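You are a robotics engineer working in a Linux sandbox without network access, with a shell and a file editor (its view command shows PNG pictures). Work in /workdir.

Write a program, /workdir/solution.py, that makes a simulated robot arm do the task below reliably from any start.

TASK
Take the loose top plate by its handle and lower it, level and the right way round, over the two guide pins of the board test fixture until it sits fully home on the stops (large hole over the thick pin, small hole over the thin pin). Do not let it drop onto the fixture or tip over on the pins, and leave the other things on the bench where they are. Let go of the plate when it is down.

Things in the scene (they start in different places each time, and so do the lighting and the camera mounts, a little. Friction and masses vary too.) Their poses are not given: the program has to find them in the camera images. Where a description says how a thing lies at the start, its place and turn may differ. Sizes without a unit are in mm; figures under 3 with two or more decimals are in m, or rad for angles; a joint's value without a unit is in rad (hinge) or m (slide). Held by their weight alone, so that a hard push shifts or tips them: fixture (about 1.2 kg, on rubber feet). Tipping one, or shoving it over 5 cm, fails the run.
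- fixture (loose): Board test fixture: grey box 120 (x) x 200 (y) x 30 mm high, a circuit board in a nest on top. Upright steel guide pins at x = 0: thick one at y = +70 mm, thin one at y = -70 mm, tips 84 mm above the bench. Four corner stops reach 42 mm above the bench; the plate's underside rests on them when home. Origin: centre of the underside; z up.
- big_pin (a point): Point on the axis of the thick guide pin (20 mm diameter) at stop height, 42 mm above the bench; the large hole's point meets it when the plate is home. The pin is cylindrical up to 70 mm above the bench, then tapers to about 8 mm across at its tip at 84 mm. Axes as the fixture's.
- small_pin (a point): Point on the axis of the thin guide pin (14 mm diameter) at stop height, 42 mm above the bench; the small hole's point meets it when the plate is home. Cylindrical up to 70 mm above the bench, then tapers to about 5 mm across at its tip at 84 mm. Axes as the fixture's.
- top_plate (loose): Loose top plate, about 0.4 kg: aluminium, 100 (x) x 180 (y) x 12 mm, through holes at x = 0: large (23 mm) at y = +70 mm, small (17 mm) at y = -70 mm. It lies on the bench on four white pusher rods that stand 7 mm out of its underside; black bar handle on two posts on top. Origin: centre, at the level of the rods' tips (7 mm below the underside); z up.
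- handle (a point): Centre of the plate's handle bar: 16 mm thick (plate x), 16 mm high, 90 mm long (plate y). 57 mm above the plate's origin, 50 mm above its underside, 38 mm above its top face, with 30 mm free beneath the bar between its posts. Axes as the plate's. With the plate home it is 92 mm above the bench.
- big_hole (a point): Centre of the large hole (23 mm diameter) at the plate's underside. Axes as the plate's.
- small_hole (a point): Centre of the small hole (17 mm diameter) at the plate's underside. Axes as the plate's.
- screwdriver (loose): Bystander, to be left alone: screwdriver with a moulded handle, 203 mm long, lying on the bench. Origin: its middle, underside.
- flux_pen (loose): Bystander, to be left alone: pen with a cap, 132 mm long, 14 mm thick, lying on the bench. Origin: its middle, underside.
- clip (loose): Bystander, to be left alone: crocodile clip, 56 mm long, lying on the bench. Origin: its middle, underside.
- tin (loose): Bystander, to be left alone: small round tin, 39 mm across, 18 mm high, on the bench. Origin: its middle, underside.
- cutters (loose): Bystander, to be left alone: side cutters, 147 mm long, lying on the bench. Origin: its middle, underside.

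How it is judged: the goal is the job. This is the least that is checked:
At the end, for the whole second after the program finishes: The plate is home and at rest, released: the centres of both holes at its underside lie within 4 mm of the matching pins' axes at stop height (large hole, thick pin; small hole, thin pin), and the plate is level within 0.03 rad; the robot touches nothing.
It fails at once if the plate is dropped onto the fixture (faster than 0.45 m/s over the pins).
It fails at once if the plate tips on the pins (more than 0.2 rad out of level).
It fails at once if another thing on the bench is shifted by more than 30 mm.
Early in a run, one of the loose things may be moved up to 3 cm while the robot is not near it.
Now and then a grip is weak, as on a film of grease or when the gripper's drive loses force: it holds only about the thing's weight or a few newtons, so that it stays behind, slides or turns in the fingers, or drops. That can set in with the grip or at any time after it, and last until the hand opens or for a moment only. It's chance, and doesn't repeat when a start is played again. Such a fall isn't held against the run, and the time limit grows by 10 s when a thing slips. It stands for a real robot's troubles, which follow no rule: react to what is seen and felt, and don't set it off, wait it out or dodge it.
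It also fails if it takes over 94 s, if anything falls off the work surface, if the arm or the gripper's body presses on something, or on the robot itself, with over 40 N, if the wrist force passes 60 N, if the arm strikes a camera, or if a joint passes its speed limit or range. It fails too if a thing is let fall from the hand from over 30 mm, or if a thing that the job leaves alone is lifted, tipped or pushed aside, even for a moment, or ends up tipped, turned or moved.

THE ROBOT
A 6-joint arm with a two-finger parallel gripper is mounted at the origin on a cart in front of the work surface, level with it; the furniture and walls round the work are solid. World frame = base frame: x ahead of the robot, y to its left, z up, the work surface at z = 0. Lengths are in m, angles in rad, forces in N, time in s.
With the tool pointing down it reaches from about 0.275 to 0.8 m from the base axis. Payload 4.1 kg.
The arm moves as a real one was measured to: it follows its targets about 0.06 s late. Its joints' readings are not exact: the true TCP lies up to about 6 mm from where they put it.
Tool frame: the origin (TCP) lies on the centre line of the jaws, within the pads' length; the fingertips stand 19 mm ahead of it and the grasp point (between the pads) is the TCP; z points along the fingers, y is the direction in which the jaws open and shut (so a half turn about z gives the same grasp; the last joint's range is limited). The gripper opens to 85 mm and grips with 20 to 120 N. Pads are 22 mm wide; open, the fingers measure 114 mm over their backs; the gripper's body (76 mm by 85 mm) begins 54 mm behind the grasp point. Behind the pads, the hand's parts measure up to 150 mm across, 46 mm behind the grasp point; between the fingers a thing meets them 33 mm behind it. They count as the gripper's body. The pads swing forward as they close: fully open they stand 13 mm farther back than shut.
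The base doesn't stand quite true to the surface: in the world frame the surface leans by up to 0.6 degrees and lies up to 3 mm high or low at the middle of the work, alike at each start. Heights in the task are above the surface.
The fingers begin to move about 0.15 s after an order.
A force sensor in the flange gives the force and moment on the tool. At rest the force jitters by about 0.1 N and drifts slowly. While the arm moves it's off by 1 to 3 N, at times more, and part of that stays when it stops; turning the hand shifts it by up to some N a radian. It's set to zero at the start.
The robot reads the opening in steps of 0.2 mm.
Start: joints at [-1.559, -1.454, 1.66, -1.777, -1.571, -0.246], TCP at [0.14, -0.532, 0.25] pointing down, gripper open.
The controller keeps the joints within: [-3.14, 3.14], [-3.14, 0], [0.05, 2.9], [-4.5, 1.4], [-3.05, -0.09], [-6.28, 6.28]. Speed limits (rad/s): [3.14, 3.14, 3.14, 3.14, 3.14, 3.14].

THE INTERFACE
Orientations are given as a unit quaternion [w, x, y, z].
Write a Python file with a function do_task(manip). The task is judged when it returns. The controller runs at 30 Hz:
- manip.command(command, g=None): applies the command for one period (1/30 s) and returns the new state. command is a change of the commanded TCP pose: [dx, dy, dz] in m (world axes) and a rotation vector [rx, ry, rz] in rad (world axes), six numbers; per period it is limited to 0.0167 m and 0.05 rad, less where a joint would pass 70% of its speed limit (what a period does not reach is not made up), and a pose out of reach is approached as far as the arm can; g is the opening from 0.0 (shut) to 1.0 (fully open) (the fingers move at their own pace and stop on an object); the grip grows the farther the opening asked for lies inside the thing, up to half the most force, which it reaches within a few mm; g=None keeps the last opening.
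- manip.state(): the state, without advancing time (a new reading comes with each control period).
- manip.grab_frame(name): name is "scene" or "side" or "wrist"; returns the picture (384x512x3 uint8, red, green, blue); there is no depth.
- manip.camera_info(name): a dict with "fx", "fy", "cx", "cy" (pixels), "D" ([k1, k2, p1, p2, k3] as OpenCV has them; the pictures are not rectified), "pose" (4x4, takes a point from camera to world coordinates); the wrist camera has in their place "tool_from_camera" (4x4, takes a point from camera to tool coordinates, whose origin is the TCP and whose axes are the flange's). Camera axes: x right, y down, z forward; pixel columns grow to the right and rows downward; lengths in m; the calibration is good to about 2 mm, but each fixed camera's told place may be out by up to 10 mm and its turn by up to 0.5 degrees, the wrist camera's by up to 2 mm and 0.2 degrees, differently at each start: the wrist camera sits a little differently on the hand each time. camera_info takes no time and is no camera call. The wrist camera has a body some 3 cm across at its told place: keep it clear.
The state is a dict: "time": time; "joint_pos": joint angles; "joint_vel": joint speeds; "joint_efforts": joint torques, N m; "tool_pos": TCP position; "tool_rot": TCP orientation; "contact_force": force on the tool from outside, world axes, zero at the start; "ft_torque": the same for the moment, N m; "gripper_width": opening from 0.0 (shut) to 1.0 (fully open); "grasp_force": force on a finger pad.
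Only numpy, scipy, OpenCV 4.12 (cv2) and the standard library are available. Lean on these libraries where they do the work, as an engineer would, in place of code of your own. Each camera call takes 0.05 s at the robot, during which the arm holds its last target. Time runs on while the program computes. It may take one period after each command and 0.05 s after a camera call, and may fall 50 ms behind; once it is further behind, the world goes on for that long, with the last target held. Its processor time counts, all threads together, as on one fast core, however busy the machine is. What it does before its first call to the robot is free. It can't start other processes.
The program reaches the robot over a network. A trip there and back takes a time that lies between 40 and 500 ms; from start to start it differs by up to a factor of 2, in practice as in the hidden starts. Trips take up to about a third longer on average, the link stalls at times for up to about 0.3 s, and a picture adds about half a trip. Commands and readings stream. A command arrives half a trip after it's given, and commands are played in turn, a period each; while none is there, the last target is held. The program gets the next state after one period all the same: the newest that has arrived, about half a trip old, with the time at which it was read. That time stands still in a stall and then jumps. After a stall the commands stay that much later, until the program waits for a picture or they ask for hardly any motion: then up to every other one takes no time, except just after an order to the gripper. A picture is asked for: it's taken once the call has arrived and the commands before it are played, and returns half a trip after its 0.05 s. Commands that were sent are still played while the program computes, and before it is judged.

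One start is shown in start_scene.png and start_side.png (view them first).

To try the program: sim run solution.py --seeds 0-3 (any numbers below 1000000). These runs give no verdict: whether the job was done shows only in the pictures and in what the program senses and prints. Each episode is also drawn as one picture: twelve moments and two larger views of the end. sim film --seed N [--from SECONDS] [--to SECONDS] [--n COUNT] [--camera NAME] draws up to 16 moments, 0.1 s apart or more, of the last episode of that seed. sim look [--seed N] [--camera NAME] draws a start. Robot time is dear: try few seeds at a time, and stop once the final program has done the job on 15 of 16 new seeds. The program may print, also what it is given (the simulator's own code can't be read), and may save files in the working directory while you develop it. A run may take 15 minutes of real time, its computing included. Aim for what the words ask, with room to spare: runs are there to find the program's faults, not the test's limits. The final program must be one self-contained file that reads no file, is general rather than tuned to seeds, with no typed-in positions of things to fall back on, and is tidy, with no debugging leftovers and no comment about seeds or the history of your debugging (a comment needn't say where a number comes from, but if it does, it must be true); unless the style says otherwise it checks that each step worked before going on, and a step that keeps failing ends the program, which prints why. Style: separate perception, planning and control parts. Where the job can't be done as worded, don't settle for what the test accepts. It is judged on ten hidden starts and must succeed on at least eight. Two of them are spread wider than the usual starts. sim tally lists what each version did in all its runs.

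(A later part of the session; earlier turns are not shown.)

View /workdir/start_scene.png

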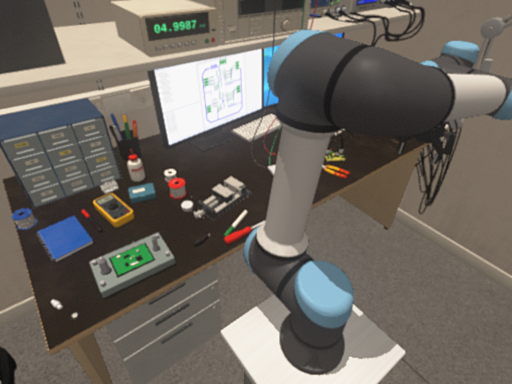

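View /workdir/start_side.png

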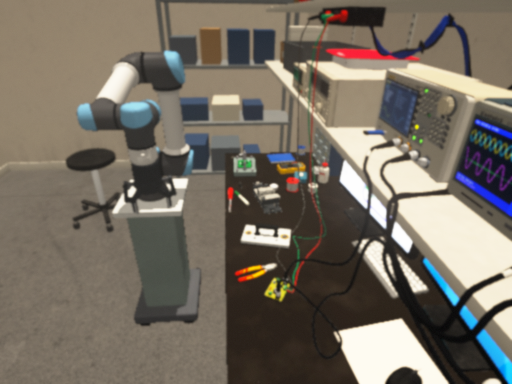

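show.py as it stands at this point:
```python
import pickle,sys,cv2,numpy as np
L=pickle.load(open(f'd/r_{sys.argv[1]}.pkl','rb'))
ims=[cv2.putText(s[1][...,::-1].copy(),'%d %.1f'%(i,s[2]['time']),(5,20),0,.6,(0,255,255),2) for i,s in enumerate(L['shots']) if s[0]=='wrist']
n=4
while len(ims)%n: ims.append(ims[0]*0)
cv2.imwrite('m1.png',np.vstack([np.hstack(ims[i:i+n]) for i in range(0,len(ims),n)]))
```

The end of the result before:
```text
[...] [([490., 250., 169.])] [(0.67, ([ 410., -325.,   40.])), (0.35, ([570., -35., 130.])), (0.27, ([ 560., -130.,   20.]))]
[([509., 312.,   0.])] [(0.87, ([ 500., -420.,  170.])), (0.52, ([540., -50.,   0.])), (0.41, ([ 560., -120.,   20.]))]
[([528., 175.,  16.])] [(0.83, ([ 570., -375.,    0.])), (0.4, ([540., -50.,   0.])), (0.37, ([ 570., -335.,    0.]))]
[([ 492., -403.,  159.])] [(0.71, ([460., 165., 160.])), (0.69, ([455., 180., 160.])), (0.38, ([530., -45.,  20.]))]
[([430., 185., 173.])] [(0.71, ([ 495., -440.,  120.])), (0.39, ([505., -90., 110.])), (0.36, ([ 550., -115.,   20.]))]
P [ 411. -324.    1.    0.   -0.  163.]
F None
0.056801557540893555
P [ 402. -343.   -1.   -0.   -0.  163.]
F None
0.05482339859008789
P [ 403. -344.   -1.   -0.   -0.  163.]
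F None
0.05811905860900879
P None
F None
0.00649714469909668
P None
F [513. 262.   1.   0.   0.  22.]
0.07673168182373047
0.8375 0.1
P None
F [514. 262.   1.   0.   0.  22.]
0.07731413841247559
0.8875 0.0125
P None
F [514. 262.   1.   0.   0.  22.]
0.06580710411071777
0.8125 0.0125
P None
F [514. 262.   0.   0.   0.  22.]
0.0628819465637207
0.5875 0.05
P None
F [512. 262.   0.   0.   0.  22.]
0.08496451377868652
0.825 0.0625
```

```bash
cd /workdir; sim run dev.py --seeds 1 | tee o.txt; python3 show.py $(grep -o 'log [0-9.]*' o.txt | cut -c5-)
```

View /workdir/m1.png

```text
seed 1: ran (45.99 s, 0.07 s of it while the program computed)
  peaks (forces smoothed over 0.04 s; joint_speed as a share of its limit): {'wrist_N': 9.85, 'joint_speed': 0.63}
  printed:
    F [513.43 261.59   0.73   0.38   0.23  21.59]
    F [513.7  261.8    0.46   0.46   0.24  21.61]
    P [ 401.45 -341.83   -0.02   -0.95   -0.43  163.03]
    P [ 400.02 -342.77   -0.92   -0.48   -0.08  163.21]
    {'time': 17.0333, 'joint_pos': array([-0.97, -1.29,  2.02, -2.3 , -1.57, -2.25]), 'joint_vel': array([ 0., -0.,  0., -0.,  0.,  0.]), 'joint_efforts': array([ -0.16, -28.75, -16.56,  -2.21,  -0.  ,   0.  ]), 'tool_pos': array([ 0.4 , -0.34,  0.05]), 'tool_rot': array([-0. ,  0.8,  0.6,  0. ]), 'contact_force': array([-2.55,  7.57,  3.48]), 'ft_torque': array([ 0.03, -0.  ,  0.1 ]), 'grasp_force': 59.06424343585968, 'gripper_width': 0.17559718969555035}
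    H0 [ -0.  -0.  55. 180.   0. -90.]
    H [ -0.18  -1.31  56.47 179.77   0.47 -90.08]
    H [ -0.19  -1.46  56.32 179.76   0.65 -89.96]
    F [513.42 262.55   0.32   0.44   0.26  21.6 ]
    H [  -0.33   -1.48   55.82 -179.86    0.65  -89.95]
    True
    H [  -0.34   -1.35   56.14 -179.91    0.53  -89.98]
    [-0.09 -0.18  0.37]
    False
    [-4.6  -0.41 13.32]
    rel [ 0.07  0.1  35.58 -0.02  0.    0.01]
    rel [-0.3  -0.16 36.69 -0.52  0.66 -0.15]
    log 0.35633 t 44.3833
seed 1 drawn, picture: /workdir/pics/film_19_1.png
1 run
```

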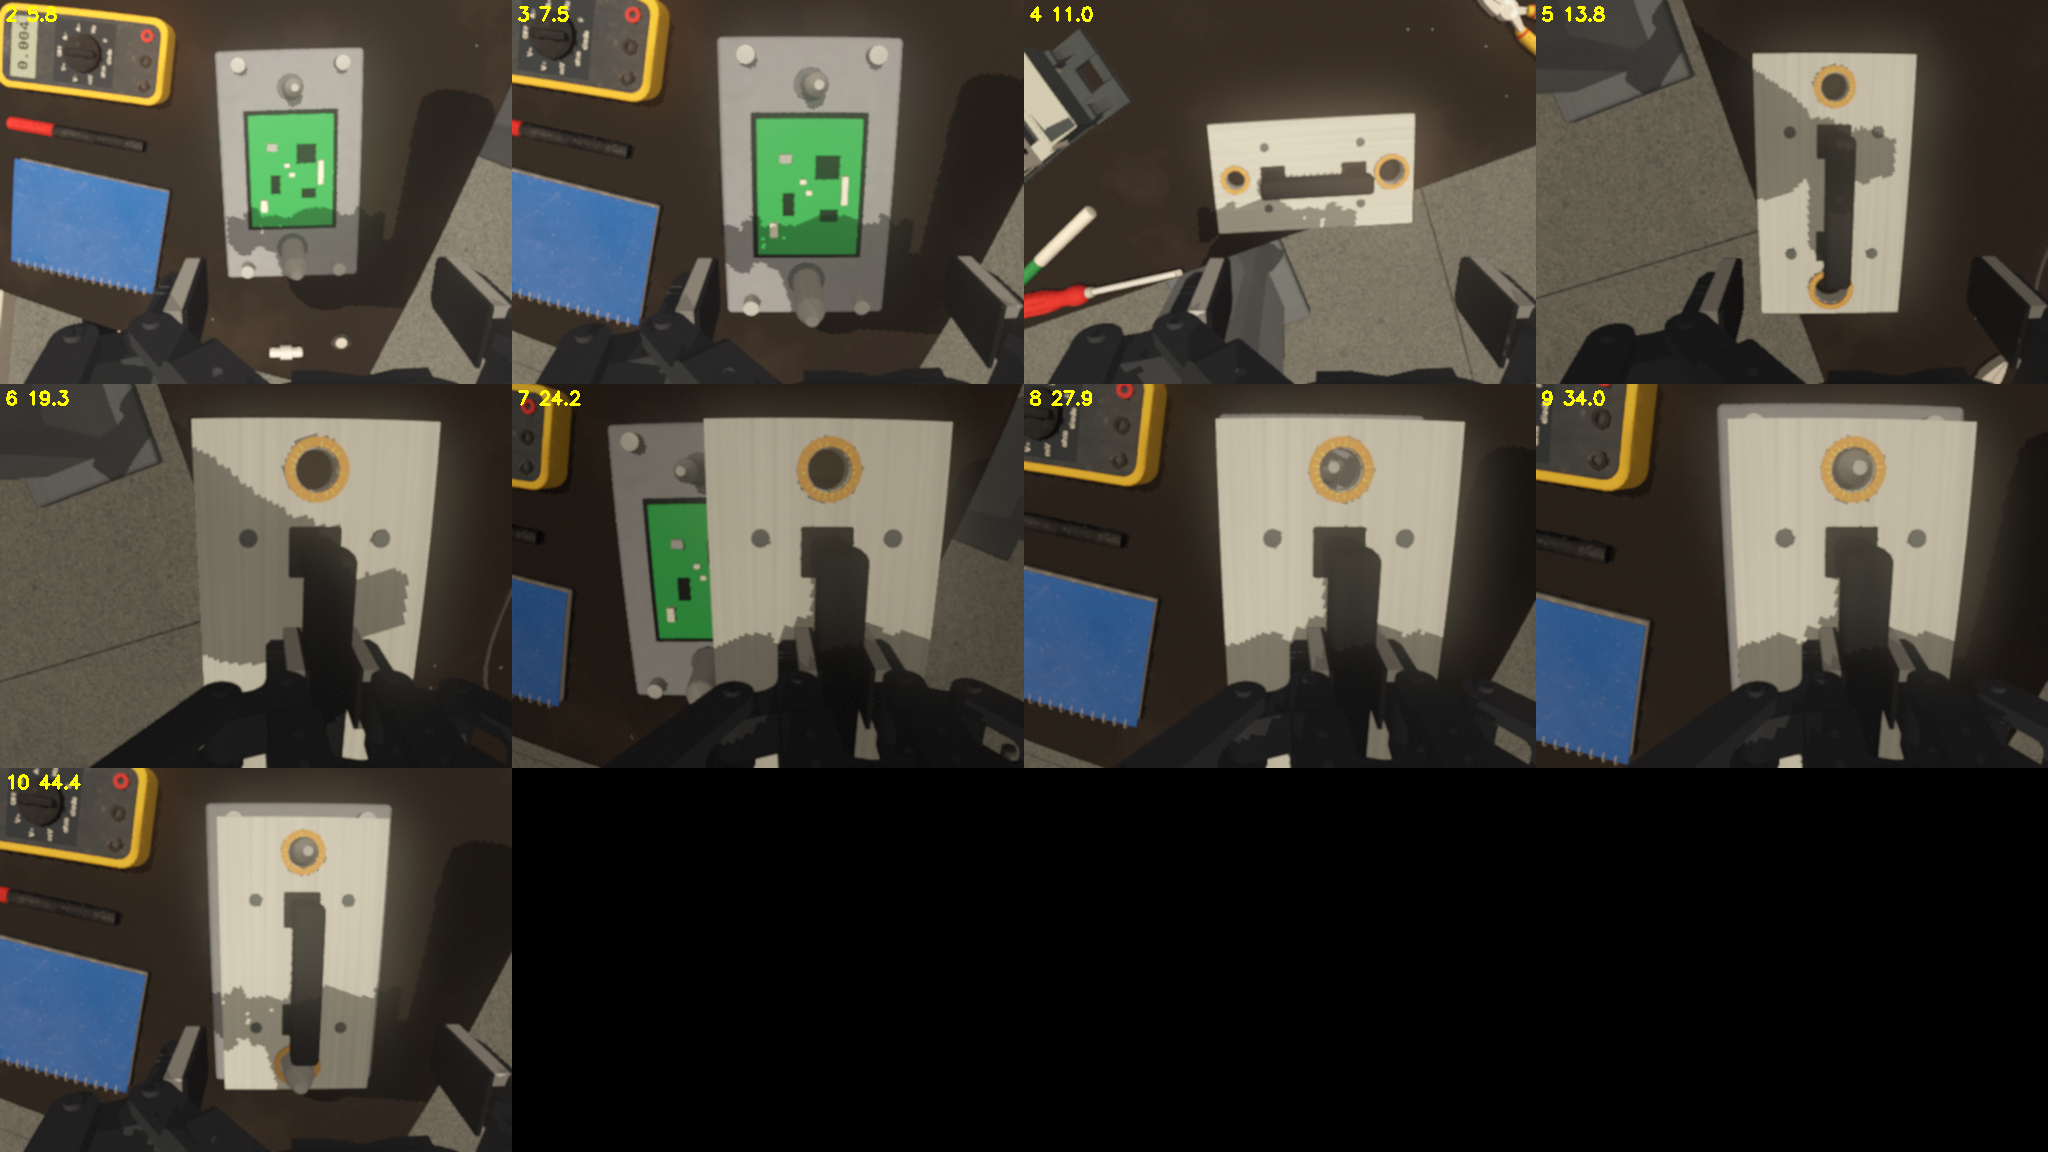

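```bash
cd /workdir; cat > tr.py <<'E'
import pickle,sys,numpy as np
np.set_printoptions(precision=2,suppress=True,linewidth=160)
L=pickle.load(open(f'd/r_{sys.argv[1]}.pkl','rb'));a,b,k=float(sys.argv[2]),float(sys.argv[3]),int(sys.argv[4])
z=250.3
for i,(c,g,s) in enumerate(L['steps']):
    z+=c[2]*1000
    if a<=s['time']<=b and (i%k==0 or g is not None): print('%.2f zc %.2f'%(s['time'],z),g,s['tool_pos']*1000,s['contact_force'],s['ft_torque'],'w %.1f gf %.1f'%(s['gripper_width']*85,s['grasp_force']))
E
python3 tr.py 0.35633 15 42.5 9;  python3 tr.py 0.35633 38 40 2
```

```text
15.13 zc 54.08 None [ 400.29 -342.92   73.47] [-3.03  7.67  0.16] [0.04 0.01 0.12] w 85.0 gf 0.0
15.42 zc 54.08 None [ 399.89 -343.11   54.52] [-2.67  7.81  0.15] [0.02 0.01 0.1 ] w 85.0 gf 0.0
15.53 zc 54.08 0.0 [ 399.93 -343.2    54.01] [-2.89  7.95  0.2 ] [0.03 0.02 0.13] w 85.0 gf 0.0
15.72 zc 54.08 None [ 399.96 -343.22   54.09] [-2.84  7.7   0.21] [0.04 0.02 0.12] w 85.0 gf 0.0
16.02 zc 54.08 None [ 399.95 -343.22   54.08] [-2.96  7.92  0.26] [0.04 0.   0.1 ] w 85.0 gf 0.0
16.33 zc 54.08 None [ 399.97 -343.23   54.1 ] [-2.9   7.93  0.23] [0.02 0.01 0.12] w 62.5 gf 0.0
16.62 zc 54.08 None [ 400.04 -343.25   54.12] [1.16 6.76 2.89] [-0.18 -0.92  0.1 ] w 17.5 gf 1.6
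16.93 zc 54.08 None [ 400.09 -343.41   54.34] [-2.79  7.75  3.31] [0.03 0.01 0.09] w 14.9 gf 59.1
17.23 zc 57.63 None [ 400.09 -343.39   54.34] [-2.85  7.71  3.34] [0.04 0.01 0.1 ] w 14.9 gf 59.1
17.53 zc 92.34 None [ 400.08 -343.38   54.3 ] [-2.59  7.63  3.39] [0.02 0.02 0.11] w 14.9 gf 59.1
17.82 zc 135.36 None [ 399.68 -342.83   59.5 ] [-2.73  8.41 -6.01] [0.02 0.04 0.13] w 14.9 gf 58.5
18.13 zc 163.06 None [ 399.79 -342.97   98.25] [-2.92  8.57 -5.16] [-0.01  0.02  0.11] w 14.9 gf 58.5
18.43 zc 164.08 None [ 399.78 -342.99  139.91] [-2.95  7.92 -4.99] [0.02 0.04 0.12] w 14.9 gf 58.5
19.52 zc 164.08 None [ 399.81 -343.    163.66] [-2.81  7.49 -5.33] [0.01 0.03 0.12] w 14.9 gf 58.5
19.82 zc 164.08 None [ 399.79 -343.01  163.65] [-2.85  7.69 -5.22] [0.01 0.03 0.11] w 14.9 gf 58.5
20.12 zc 164.08 None [ 399.79 -343.01  163.66] [-2.94  7.71 -5.14] [-0.    0.02  0.12] w 14.9 gf 58.5
20.42 zc 164.08 None [ 399.82 -342.99  163.66] [-2.65  7.77 -5.25] [0.   0.02 0.11] w 14.9 gf 58.5
20.73 zc 164.08 None [ 399.83 -342.99  163.66] [-2.95  7.53 -5.25] [0.01 0.03 0.1 ] w 14.9 gf 58.5
21.02 zc 164.19 None [ 399.8  -343.01  163.66] [-2.82  7.54 -5.26] [-0.01  0.01  0.11] w 14.9 gf 58.5
21.32 zc 164.73 None [ 399.83 -342.96  163.67] [-2.77  7.46 -5.22] [-0.01  0.02  0.12] w 14.9 gf 58.5
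21.62 zc 165.30 None [ 401.94 -317.62  163.75] [-3.31  4.35 -5.83] [-0.44  0.09  0.14] w 14.9 gf 58.5
21.93 zc 165.88 None [ 409.2  -232.73  164.42] [-1.24  6.81 -5.59] [0.03 0.01 0.1 ] w 14.9 gf 58.5
22.23 zc 166.46 None [ 416.81 -143.11  165.03] [ 1.67  6.44 -5.04] [0.06 0.02 0.12] w 14.9 gf 58.5
22.52 zc 167.04 None [424.23 -55.99 165.62] [ 1.14  4.27 -4.59] [ 0.04 -0.01  0.07] w 14.9 gf 58.5
22.82 zc 167.61 None [431.82  33.58 166.2 ] [ 2.15  3.47 -4.5 ] [ 0.05 -0.04  0.04] w 14.9 gf 58.5
23.12 zc 167.81 None [439.45 123.16 166.78] [ 0.83  2.38 -6.92] [ 0.03 -0.06  0.04] w 14.9 gf 58.5
24.25 zc 167.81 None [448.83 234.39 167.38] [ 0.81  0.22 -4.99] [-0.02 -0.03  0.01] w 14.9 gf 58.5
24.53 zc 167.81 None [448.86 234.4  167.41] [ 0.6   0.25 -5.  ] [-0.02 -0.05  0.01] w 14.9 gf 58.5
24.84 zc 167.81 None [448.85 234.39 167.42] [ 0.68  0.14 -4.83] [-0.02 -0.05  0.  ] w 14.9 gf 58.5
25.15 zc 167.81 None [448.85 234.41 167.42] [ 0.68  0.08 -5.01] [-0.   -0.04  0.01] w 14.9 gf 58.5
25.44 zc 167.81 None [448.84 234.4  167.4 ] [ 0.75  0.17 -4.93] [-0.02 -0.05  0.01] w 14.9 gf 58.5
25.75 zc 167.78 None [448.84 234.4  167.41] [ 0.78  0.29 -5.08] [-0.02 -0.04  0.02] w 14.9 gf 58.5
26.05 zc 163.16 None [448.85 234.42 167.41] [ 0.95  0.21 -5.03] [-0.02 -0.04  0.02] w 14.9 gf 58.5
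26.35 zc 153.02 None [449.25 234.57 167.28] [ 0.54 -0.16 -5.01] [-0.04  0.04  0.  ] w 14.9 gf 58.5
26.65 zc 143.63 None [463.89 240.61 161.42] [ 0.08  0.07 -4.23] [-0.01 -0.01  0.03] w 14.9 gf 58.5
26.95 zc 141.65 None [489.15 250.98 151.09] [ 0.16  0.99 -4.45] [-0.02 -0.05  0.01] w 14.9 gf 58.5
28.05 zc 141.65 None [513.55 261.03 141.19] [ 0.49  0.65 -4.99] [-0.02 -0.05  0.  ] w 14.9 gf 58.5
28.35 zc 141.65 None [513.54 261.   141.18] [ 0.34  0.62 -4.98] [ 0.   -0.04  0.01] w 14.9 gf 58.5
28.63 zc 141.65 None [513.54 261.02 141.17] [ 0.31  0.62 -5.02] [-0.01 -0.06 -0.  ] w 14.9 gf 58.5
28.95 zc 141.65 None [513.52 261.02 141.18] [ 0.4   0.65 -5.  ] [-0.   -0.04  0.  ] w 14.9 gf 58.5
29.23 zc 141.65 None [513.53 261.03 141.21] [ 0.5   0.31 -5.03] [-0.02 -0.06  0.02] w 14.9 gf 58.5
29.55 zc 141.03 None [513.54 261.04 141.21] [ 0.31  0.67 -4.94] [-0.01 -0.06 -0.03] w 14.9 gf 58.5
29.85 zc 137.48 None [513.54 260.99 141.18] [ 0.47  0.58 -5.08] [-0.   -0.06  0.  ] w 14.9 gf 58.5
30.15 zc 133.90 None [513.54 261.05 140.21] [ 0.15  0.57 -4.64] [-0.01 -0.05  0.  ] w 14.9 gf 58.5
30.44 zc 130.33 None [513.49 261.08 136.7 ] [ 1.13  0.81 -4.63] [-0.01 -0.06  0.01] w 14.9 gf 58.5
30.74 zc 126.76 None [513.46 261.11 133.13] [ 0.37  0.76 -4.88] [-0.01 -0.04  0.  ] w 14.9 gf 58.5
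31.05 zc 123.19 None [513.42 261.15 129.45] [ 0.44  0.55 -5.06] [ 0.   -0.03  0.01] w 14.9 gf 58.5
31.34 zc 119.61 None [513.37 261.18 125.97] [ 0.28  0.23 -4.64] [ 0.   -0.05  0.01] w 14.9 gf 58.5
31.64 zc 116.04 None [513.35 261.23 122.45] [ 0.52  0.55 -4.75] [-0.01 -0.05  0.01] w 14.9 gf 58.5
31.94 zc 112.47 None [513.3  261.25 118.82] [ 0.36  0.81 -5.  ] [ 0.01 -0.05  0.02] w 14.9 gf 58.5
32.24 zc 108.90 None [513.28 261.29 115.28] [ 0.41  0.1  -4.59] [ 0.01 -0.06  0.01] w 14.9 gf 58.5
32.55 zc 105.32 None [513.24 261.33 111.61] [ 0.19  0.49 -4.6 ] [-0.   -0.03  0.01] w 14.9 gf 58.5
32.84 zc 101.77 None [513.19 261.35 108.13] [ 0.35  0.55 -4.62] [-0.01 -0.04  0.01] w 14.9 gf 58.5
33.15 zc 101.16 None [513.16 261.41 104.45] [ 0.22  0.55 -4.58] [-0.01 -0.05  0.01] w 14.9 gf 58.5
34.27 zc 101.16 None [513.13 261.43 100.72] [ 0.26  0.54 -4.88] [-0.   -0.06 -0.01] w 14.9 gf 58.5
34.57 zc 101.16 None [513.13 261.44 100.73] [ 0.16  0.54 -4.7 ] [ 0.02 -0.04 -0.01] w 14.9 gf 58.5
34.85 zc 101.16 None [513.12 261.45 100.71] [ 0.31  0.47 -4.72] [ 0.01 -0.05  0.02] w 14.9 gf 58.5
35.15 zc 101.16 None [513.11 261.45 100.72] [ 0.51  0.46 -4.75] [-0.01 -0.05 -0.  ] w 14.9 gf 58.5
35.47 zc 101.16 None [513.14 261.44 100.73] [ 0.03  0.47 -4.69] [ 0.02 -0.06 -0.01] w 14.9 gf 58.5
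35.77 zc 100.79 None [513.11 261.44 100.71] [ 0.47  0.43 -4.72] [ 0.   -0.05 -0.  ] w 14.9 gf 58.5
36.07 zc 100.19 None [513.12 261.44 100.72] [ 0.19  0.57 -4.79] [-0.01 -0.02  0.02] w 14.9 gf 58.5
36.37 zc 99.60 None [513.12 261.44 100.27] [ 0.02  0.25 -4.64] [ 0.01 -0.05  0.  ] w 14.9 gf 58.5
36.66 zc 99.00 None [513.1  261.42  99.68] [ 0.26  0.21 -4.71] [-0.01 -0.04  0.01] w 14.9 gf 58.5
36.96 zc 98.40 None [513.12 261.44  99.08] [ 0.48  0.43 -4.36] [-0.   -0.06  0.01] w 14.9 gf 58.5
37.27 zc 97.80 None [513.11 261.43  98.47] [ 0.23  0.49 -4.65] [ 0.   -0.04  0.02] w 14.9 gf 58.5
37.55 zc 97.20 None [513.11 261.44  97.9 ] [ 0.59  0.46 -4.71] [-0.   -0.06 -0.  ] w 14.9 gf 58.5
37.87 zc 96.61 None [513.12 261.44  97.29] [ 0.35  0.37 -4.95] [ 0.01 -0.05  0.03] w 14.9 gf 58.5
38.14 zc 96.01 None [513.1  261.43  96.73] [ 0.49  0.48 -4.61] [ 0.02 -0.05  0.01] w 14.9 gf 58.5
38.46 zc 95.41 None [513.11 261.45  96.08] [ 0.83  0.49 -4.61] [-0.02 -0.05  0.  ] w 14.9 gf 58.5
38.77 zc 94.81 None [513.09 261.46  95.5 ] [ 0.82  0.56 -4.4 ] [ 0.01 -0.04  0.01] w 14.9 gf 58.5
39.06 zc 94.21 None [513.11 261.45  94.92] [ 0.75  0.46 -4.72] [ 0.   -0.06  0.03] w 14.9 gf 58.5
39.37 zc 93.62 None [513.1  261.46  94.29] [ 0.79  0.41 -4.55] [ 0.01 -0.04  0.  ] w 14.9 gf 58.5
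39.67 zc 93.02 None [513.09 261.47  93.72] [ 0.59  0.81 -4.54] [ 0.01 -0.06  0.01] w 14.9 gf 58.5
39.96 zc 92.42 None [513.06 261.47  93.1 ] [ 0.5   0.42 -4.74] [ 0.01 -0.05  0.02] w 14.9 gf 58.5
40.26 zc 91.82 None [513.11 261.51  92.69] [-0.3   1.   -2.88] [ 0.01  0.07 -0.01] w 14.9 gf 58.7
40.57 zc 91.56 None [513.19 261.6   92.33] [-2.7   0.77  2.2 ] [-0.04  0.56 -0.12] w 14.9 gf 59.5
40.87 zc 91.56 None [513.36 261.61  92.06] [-4.2  -0.01  7.64] [-0.18  0.96 -0.17] w 14.9 gf 60.1
41.17 zc 91.56 None [513.39 261.64  92.03] [-4.28  0.01  8.66] [-0.2   1.05 -0.2 ] w 14.9 gf 60.3
41.42 zc 91.56 1.0 [513.39 261.65  92.03] [-4.26 -0.1   8.72] [-0.21  1.07 -0.17] w 14.9 gf 60.3
41.47 zc 91.56 None [513.42 261.63  92.05] [-4.59  0.06  8.78] [-0.2   1.06 -0.18] w 14.9 gf 60.3
41.77 zc 91.56 None [513.43 261.63  92.04] [-4.38 -0.15  8.52] [-0.21  1.05 -0.17] w 14.9 gf 60.3
42.07 zc 91.56 None [513.41 261.64  92.03] [0.06 0.92 0.43] [ 0.06  0.07 -0.  ] w 16.4 gf 0.1
42.36 zc 91.56 None [513.35 261.52  91.55] [0.66 0.4  0.36] [-0.03 -0.02  0.01] w 59.1 gf 0.0
38.07 zc 96.21 None [513.11 261.43  96.86] [ 0.58  0.63 -4.89] [-0.01 -0.04 -0.  ] w 14.9 gf 58.5
38.12 zc 96.07 None [513.09 261.42  96.76] [ 0.53  0.44 -4.6 ] [ 0.01 -0.04  0.01] w 14.9 gf 58.5
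38.20 zc 95.94 None [513.1  261.45  96.62] [ 0.86  0.62 -4.83] [ 0.   -0.04  0.  ] w 14.9 gf 58.5
38.27 zc 95.81 None [513.11 261.43  96.49] [ 0.68  0.48 -4.81] [-0.   -0.05  0.03] w 14.9 gf 58.5
38.33 zc 95.68 None [513.1  261.45  96.36] [ 0.88  0.3  -4.91] [ 0.01 -0.04  0.02] w 14.9 gf 58.5
38.39 zc 95.54 None [513.1  261.46  96.23] [ 0.87  0.26 -4.6 ] [ 0.01 -0.05  0.01] w 14.9 gf 58.5
38.46 zc 95.41 None [513.11 261.45  96.08] [ 0.83  0.49 -4.61] [-0.02 -0.05  0.  ] w 14.9 gf 58.5
38.52 zc 95.28 None [513.1  261.43  95.96] [ 0.8   0.35 -4.63] [-0.   -0.05  0.01] w 14.9 gf 58.5
38.60 zc 95.14 None [513.07 261.44  95.78] [ 0.71  0.56 -4.75] [-0.01 -0.04  0.02] w 14.9 gf 58.5
38.67 zc 95.01 None [513.09 261.46  95.68] [ 0.82  0.57 -4.73] [ 0.   -0.05  0.01] w 14.9 gf 58.5
38.72 zc 94.88 None [513.1  261.45  95.59] [ 0.82  0.65 -4.46] [ 0.   -0.04 -0.  ] w 14.9 gf 58.5
38.80 zc 94.75 None [513.09 261.46  95.42] [ 1.    0.38 -4.47] [ 0.   -0.04  0.01] w 14.9 gf 58.5
38.87 zc 94.61 None [513.09 261.45  95.25] [ 0.8   0.62 -5.  ] [ 0.   -0.05  0.01] w 14.9 gf 58.5
38.93 zc 94.48 None [513.08 261.44  95.12] [ 0.81  0.66 -4.51] [ 0.01 -0.04  0.  ] w 14.9 gf 58.5
39.00 zc 94.35 None [513.1  261.45  95.02] [ 0.89  0.61 -4.55] [ 0.01 -0.05  0.  ] w 14.9 gf 58.5
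39.06 zc 94.21 None [513.11 261.45  94.92] [ 0.75  0.46 -4.72] [ 0.   -0.06  0.03] w 14.9 gf 58.5
39.13 zc 94.08 None [513.08 261.48  94.78] [ 0.69  0.53 -4.67] [-0.01 -0.05  0.01] w 14.9 gf 58.5
39.19 zc 93.95 None [513.1  261.46  94.67] [ 0.8   0.67 -4.45] [ 0.01 -0.06  0.01] w 14.9 gf 58.5
39.26 zc 93.82 None [513.1  261.46  94.49] [ 0.73  0.84 -4.51] [ 0.   -0.06  0.01] w 14.9 gf 58.5
39.33 zc 93.68 None [513.09 261.46  94.34] [ 0.66  0.79 -4.54] [ 0.   -0.04  0.02] w 14.9 gf 58.5
39.38 zc 93.55 None [513.08 261.46  94.25] [ 0.88  0.75 -4.81] [-0.01 -0.03  0.01] w 14.9 gf 58.5
39.46 zc 93.42 None [513.07 261.46  94.08] [ 0.57  0.62 -4.69] [ 0.01 -0.05  0.03] w 14.9 gf 58.5
39.51 zc 93.28 None [513.07 261.43  93.98] [ 0.65  0.42 -4.57] [ 0.   -0.04  0.01] w 14.9 gf 58.5
39.60 zc 93.15 None [513.08 261.45  93.82] [ 0.56  0.31 -4.53] [ 0.   -0.06  0.01] w 14.9 gf 58.5
39.67 zc 93.02 None [513.09 261.47  93.72] [ 0.59  0.81 -4.54] [ 0.01 -0.06  0.01] w 14.9 gf 58.5
39.73 zc 92.88 None [513.07 261.46  93.56] [ 0.68  0.69 -4.67] [ 0.   -0.04  0.02] w 14.9 gf 58.5
39.80 zc 92.75 None [513.09 261.45  93.43] [ 0.53  0.86 -4.52] [ 0.   -0.03  0.02] w 14.9 gf 58.5
39.85 zc 92.62 None [513.07 261.45  93.3 ] [ 0.53  0.67 -4.83] [-0.   -0.05  0.01] w 14.9 gf 58.5
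39.85 zc 92.49 None [513.07 261.45  93.3 ] [ 0.53  0.67 -4.83] [-0.   -0.05  0.01] w 14.9 gf 58.5
39.99 zc 92.35 None [513.08 261.46  93.04] [ 0.37  0.5  -4.41] [ 0.02 -0.04  0.02] w 14.9 gf 58.5
```

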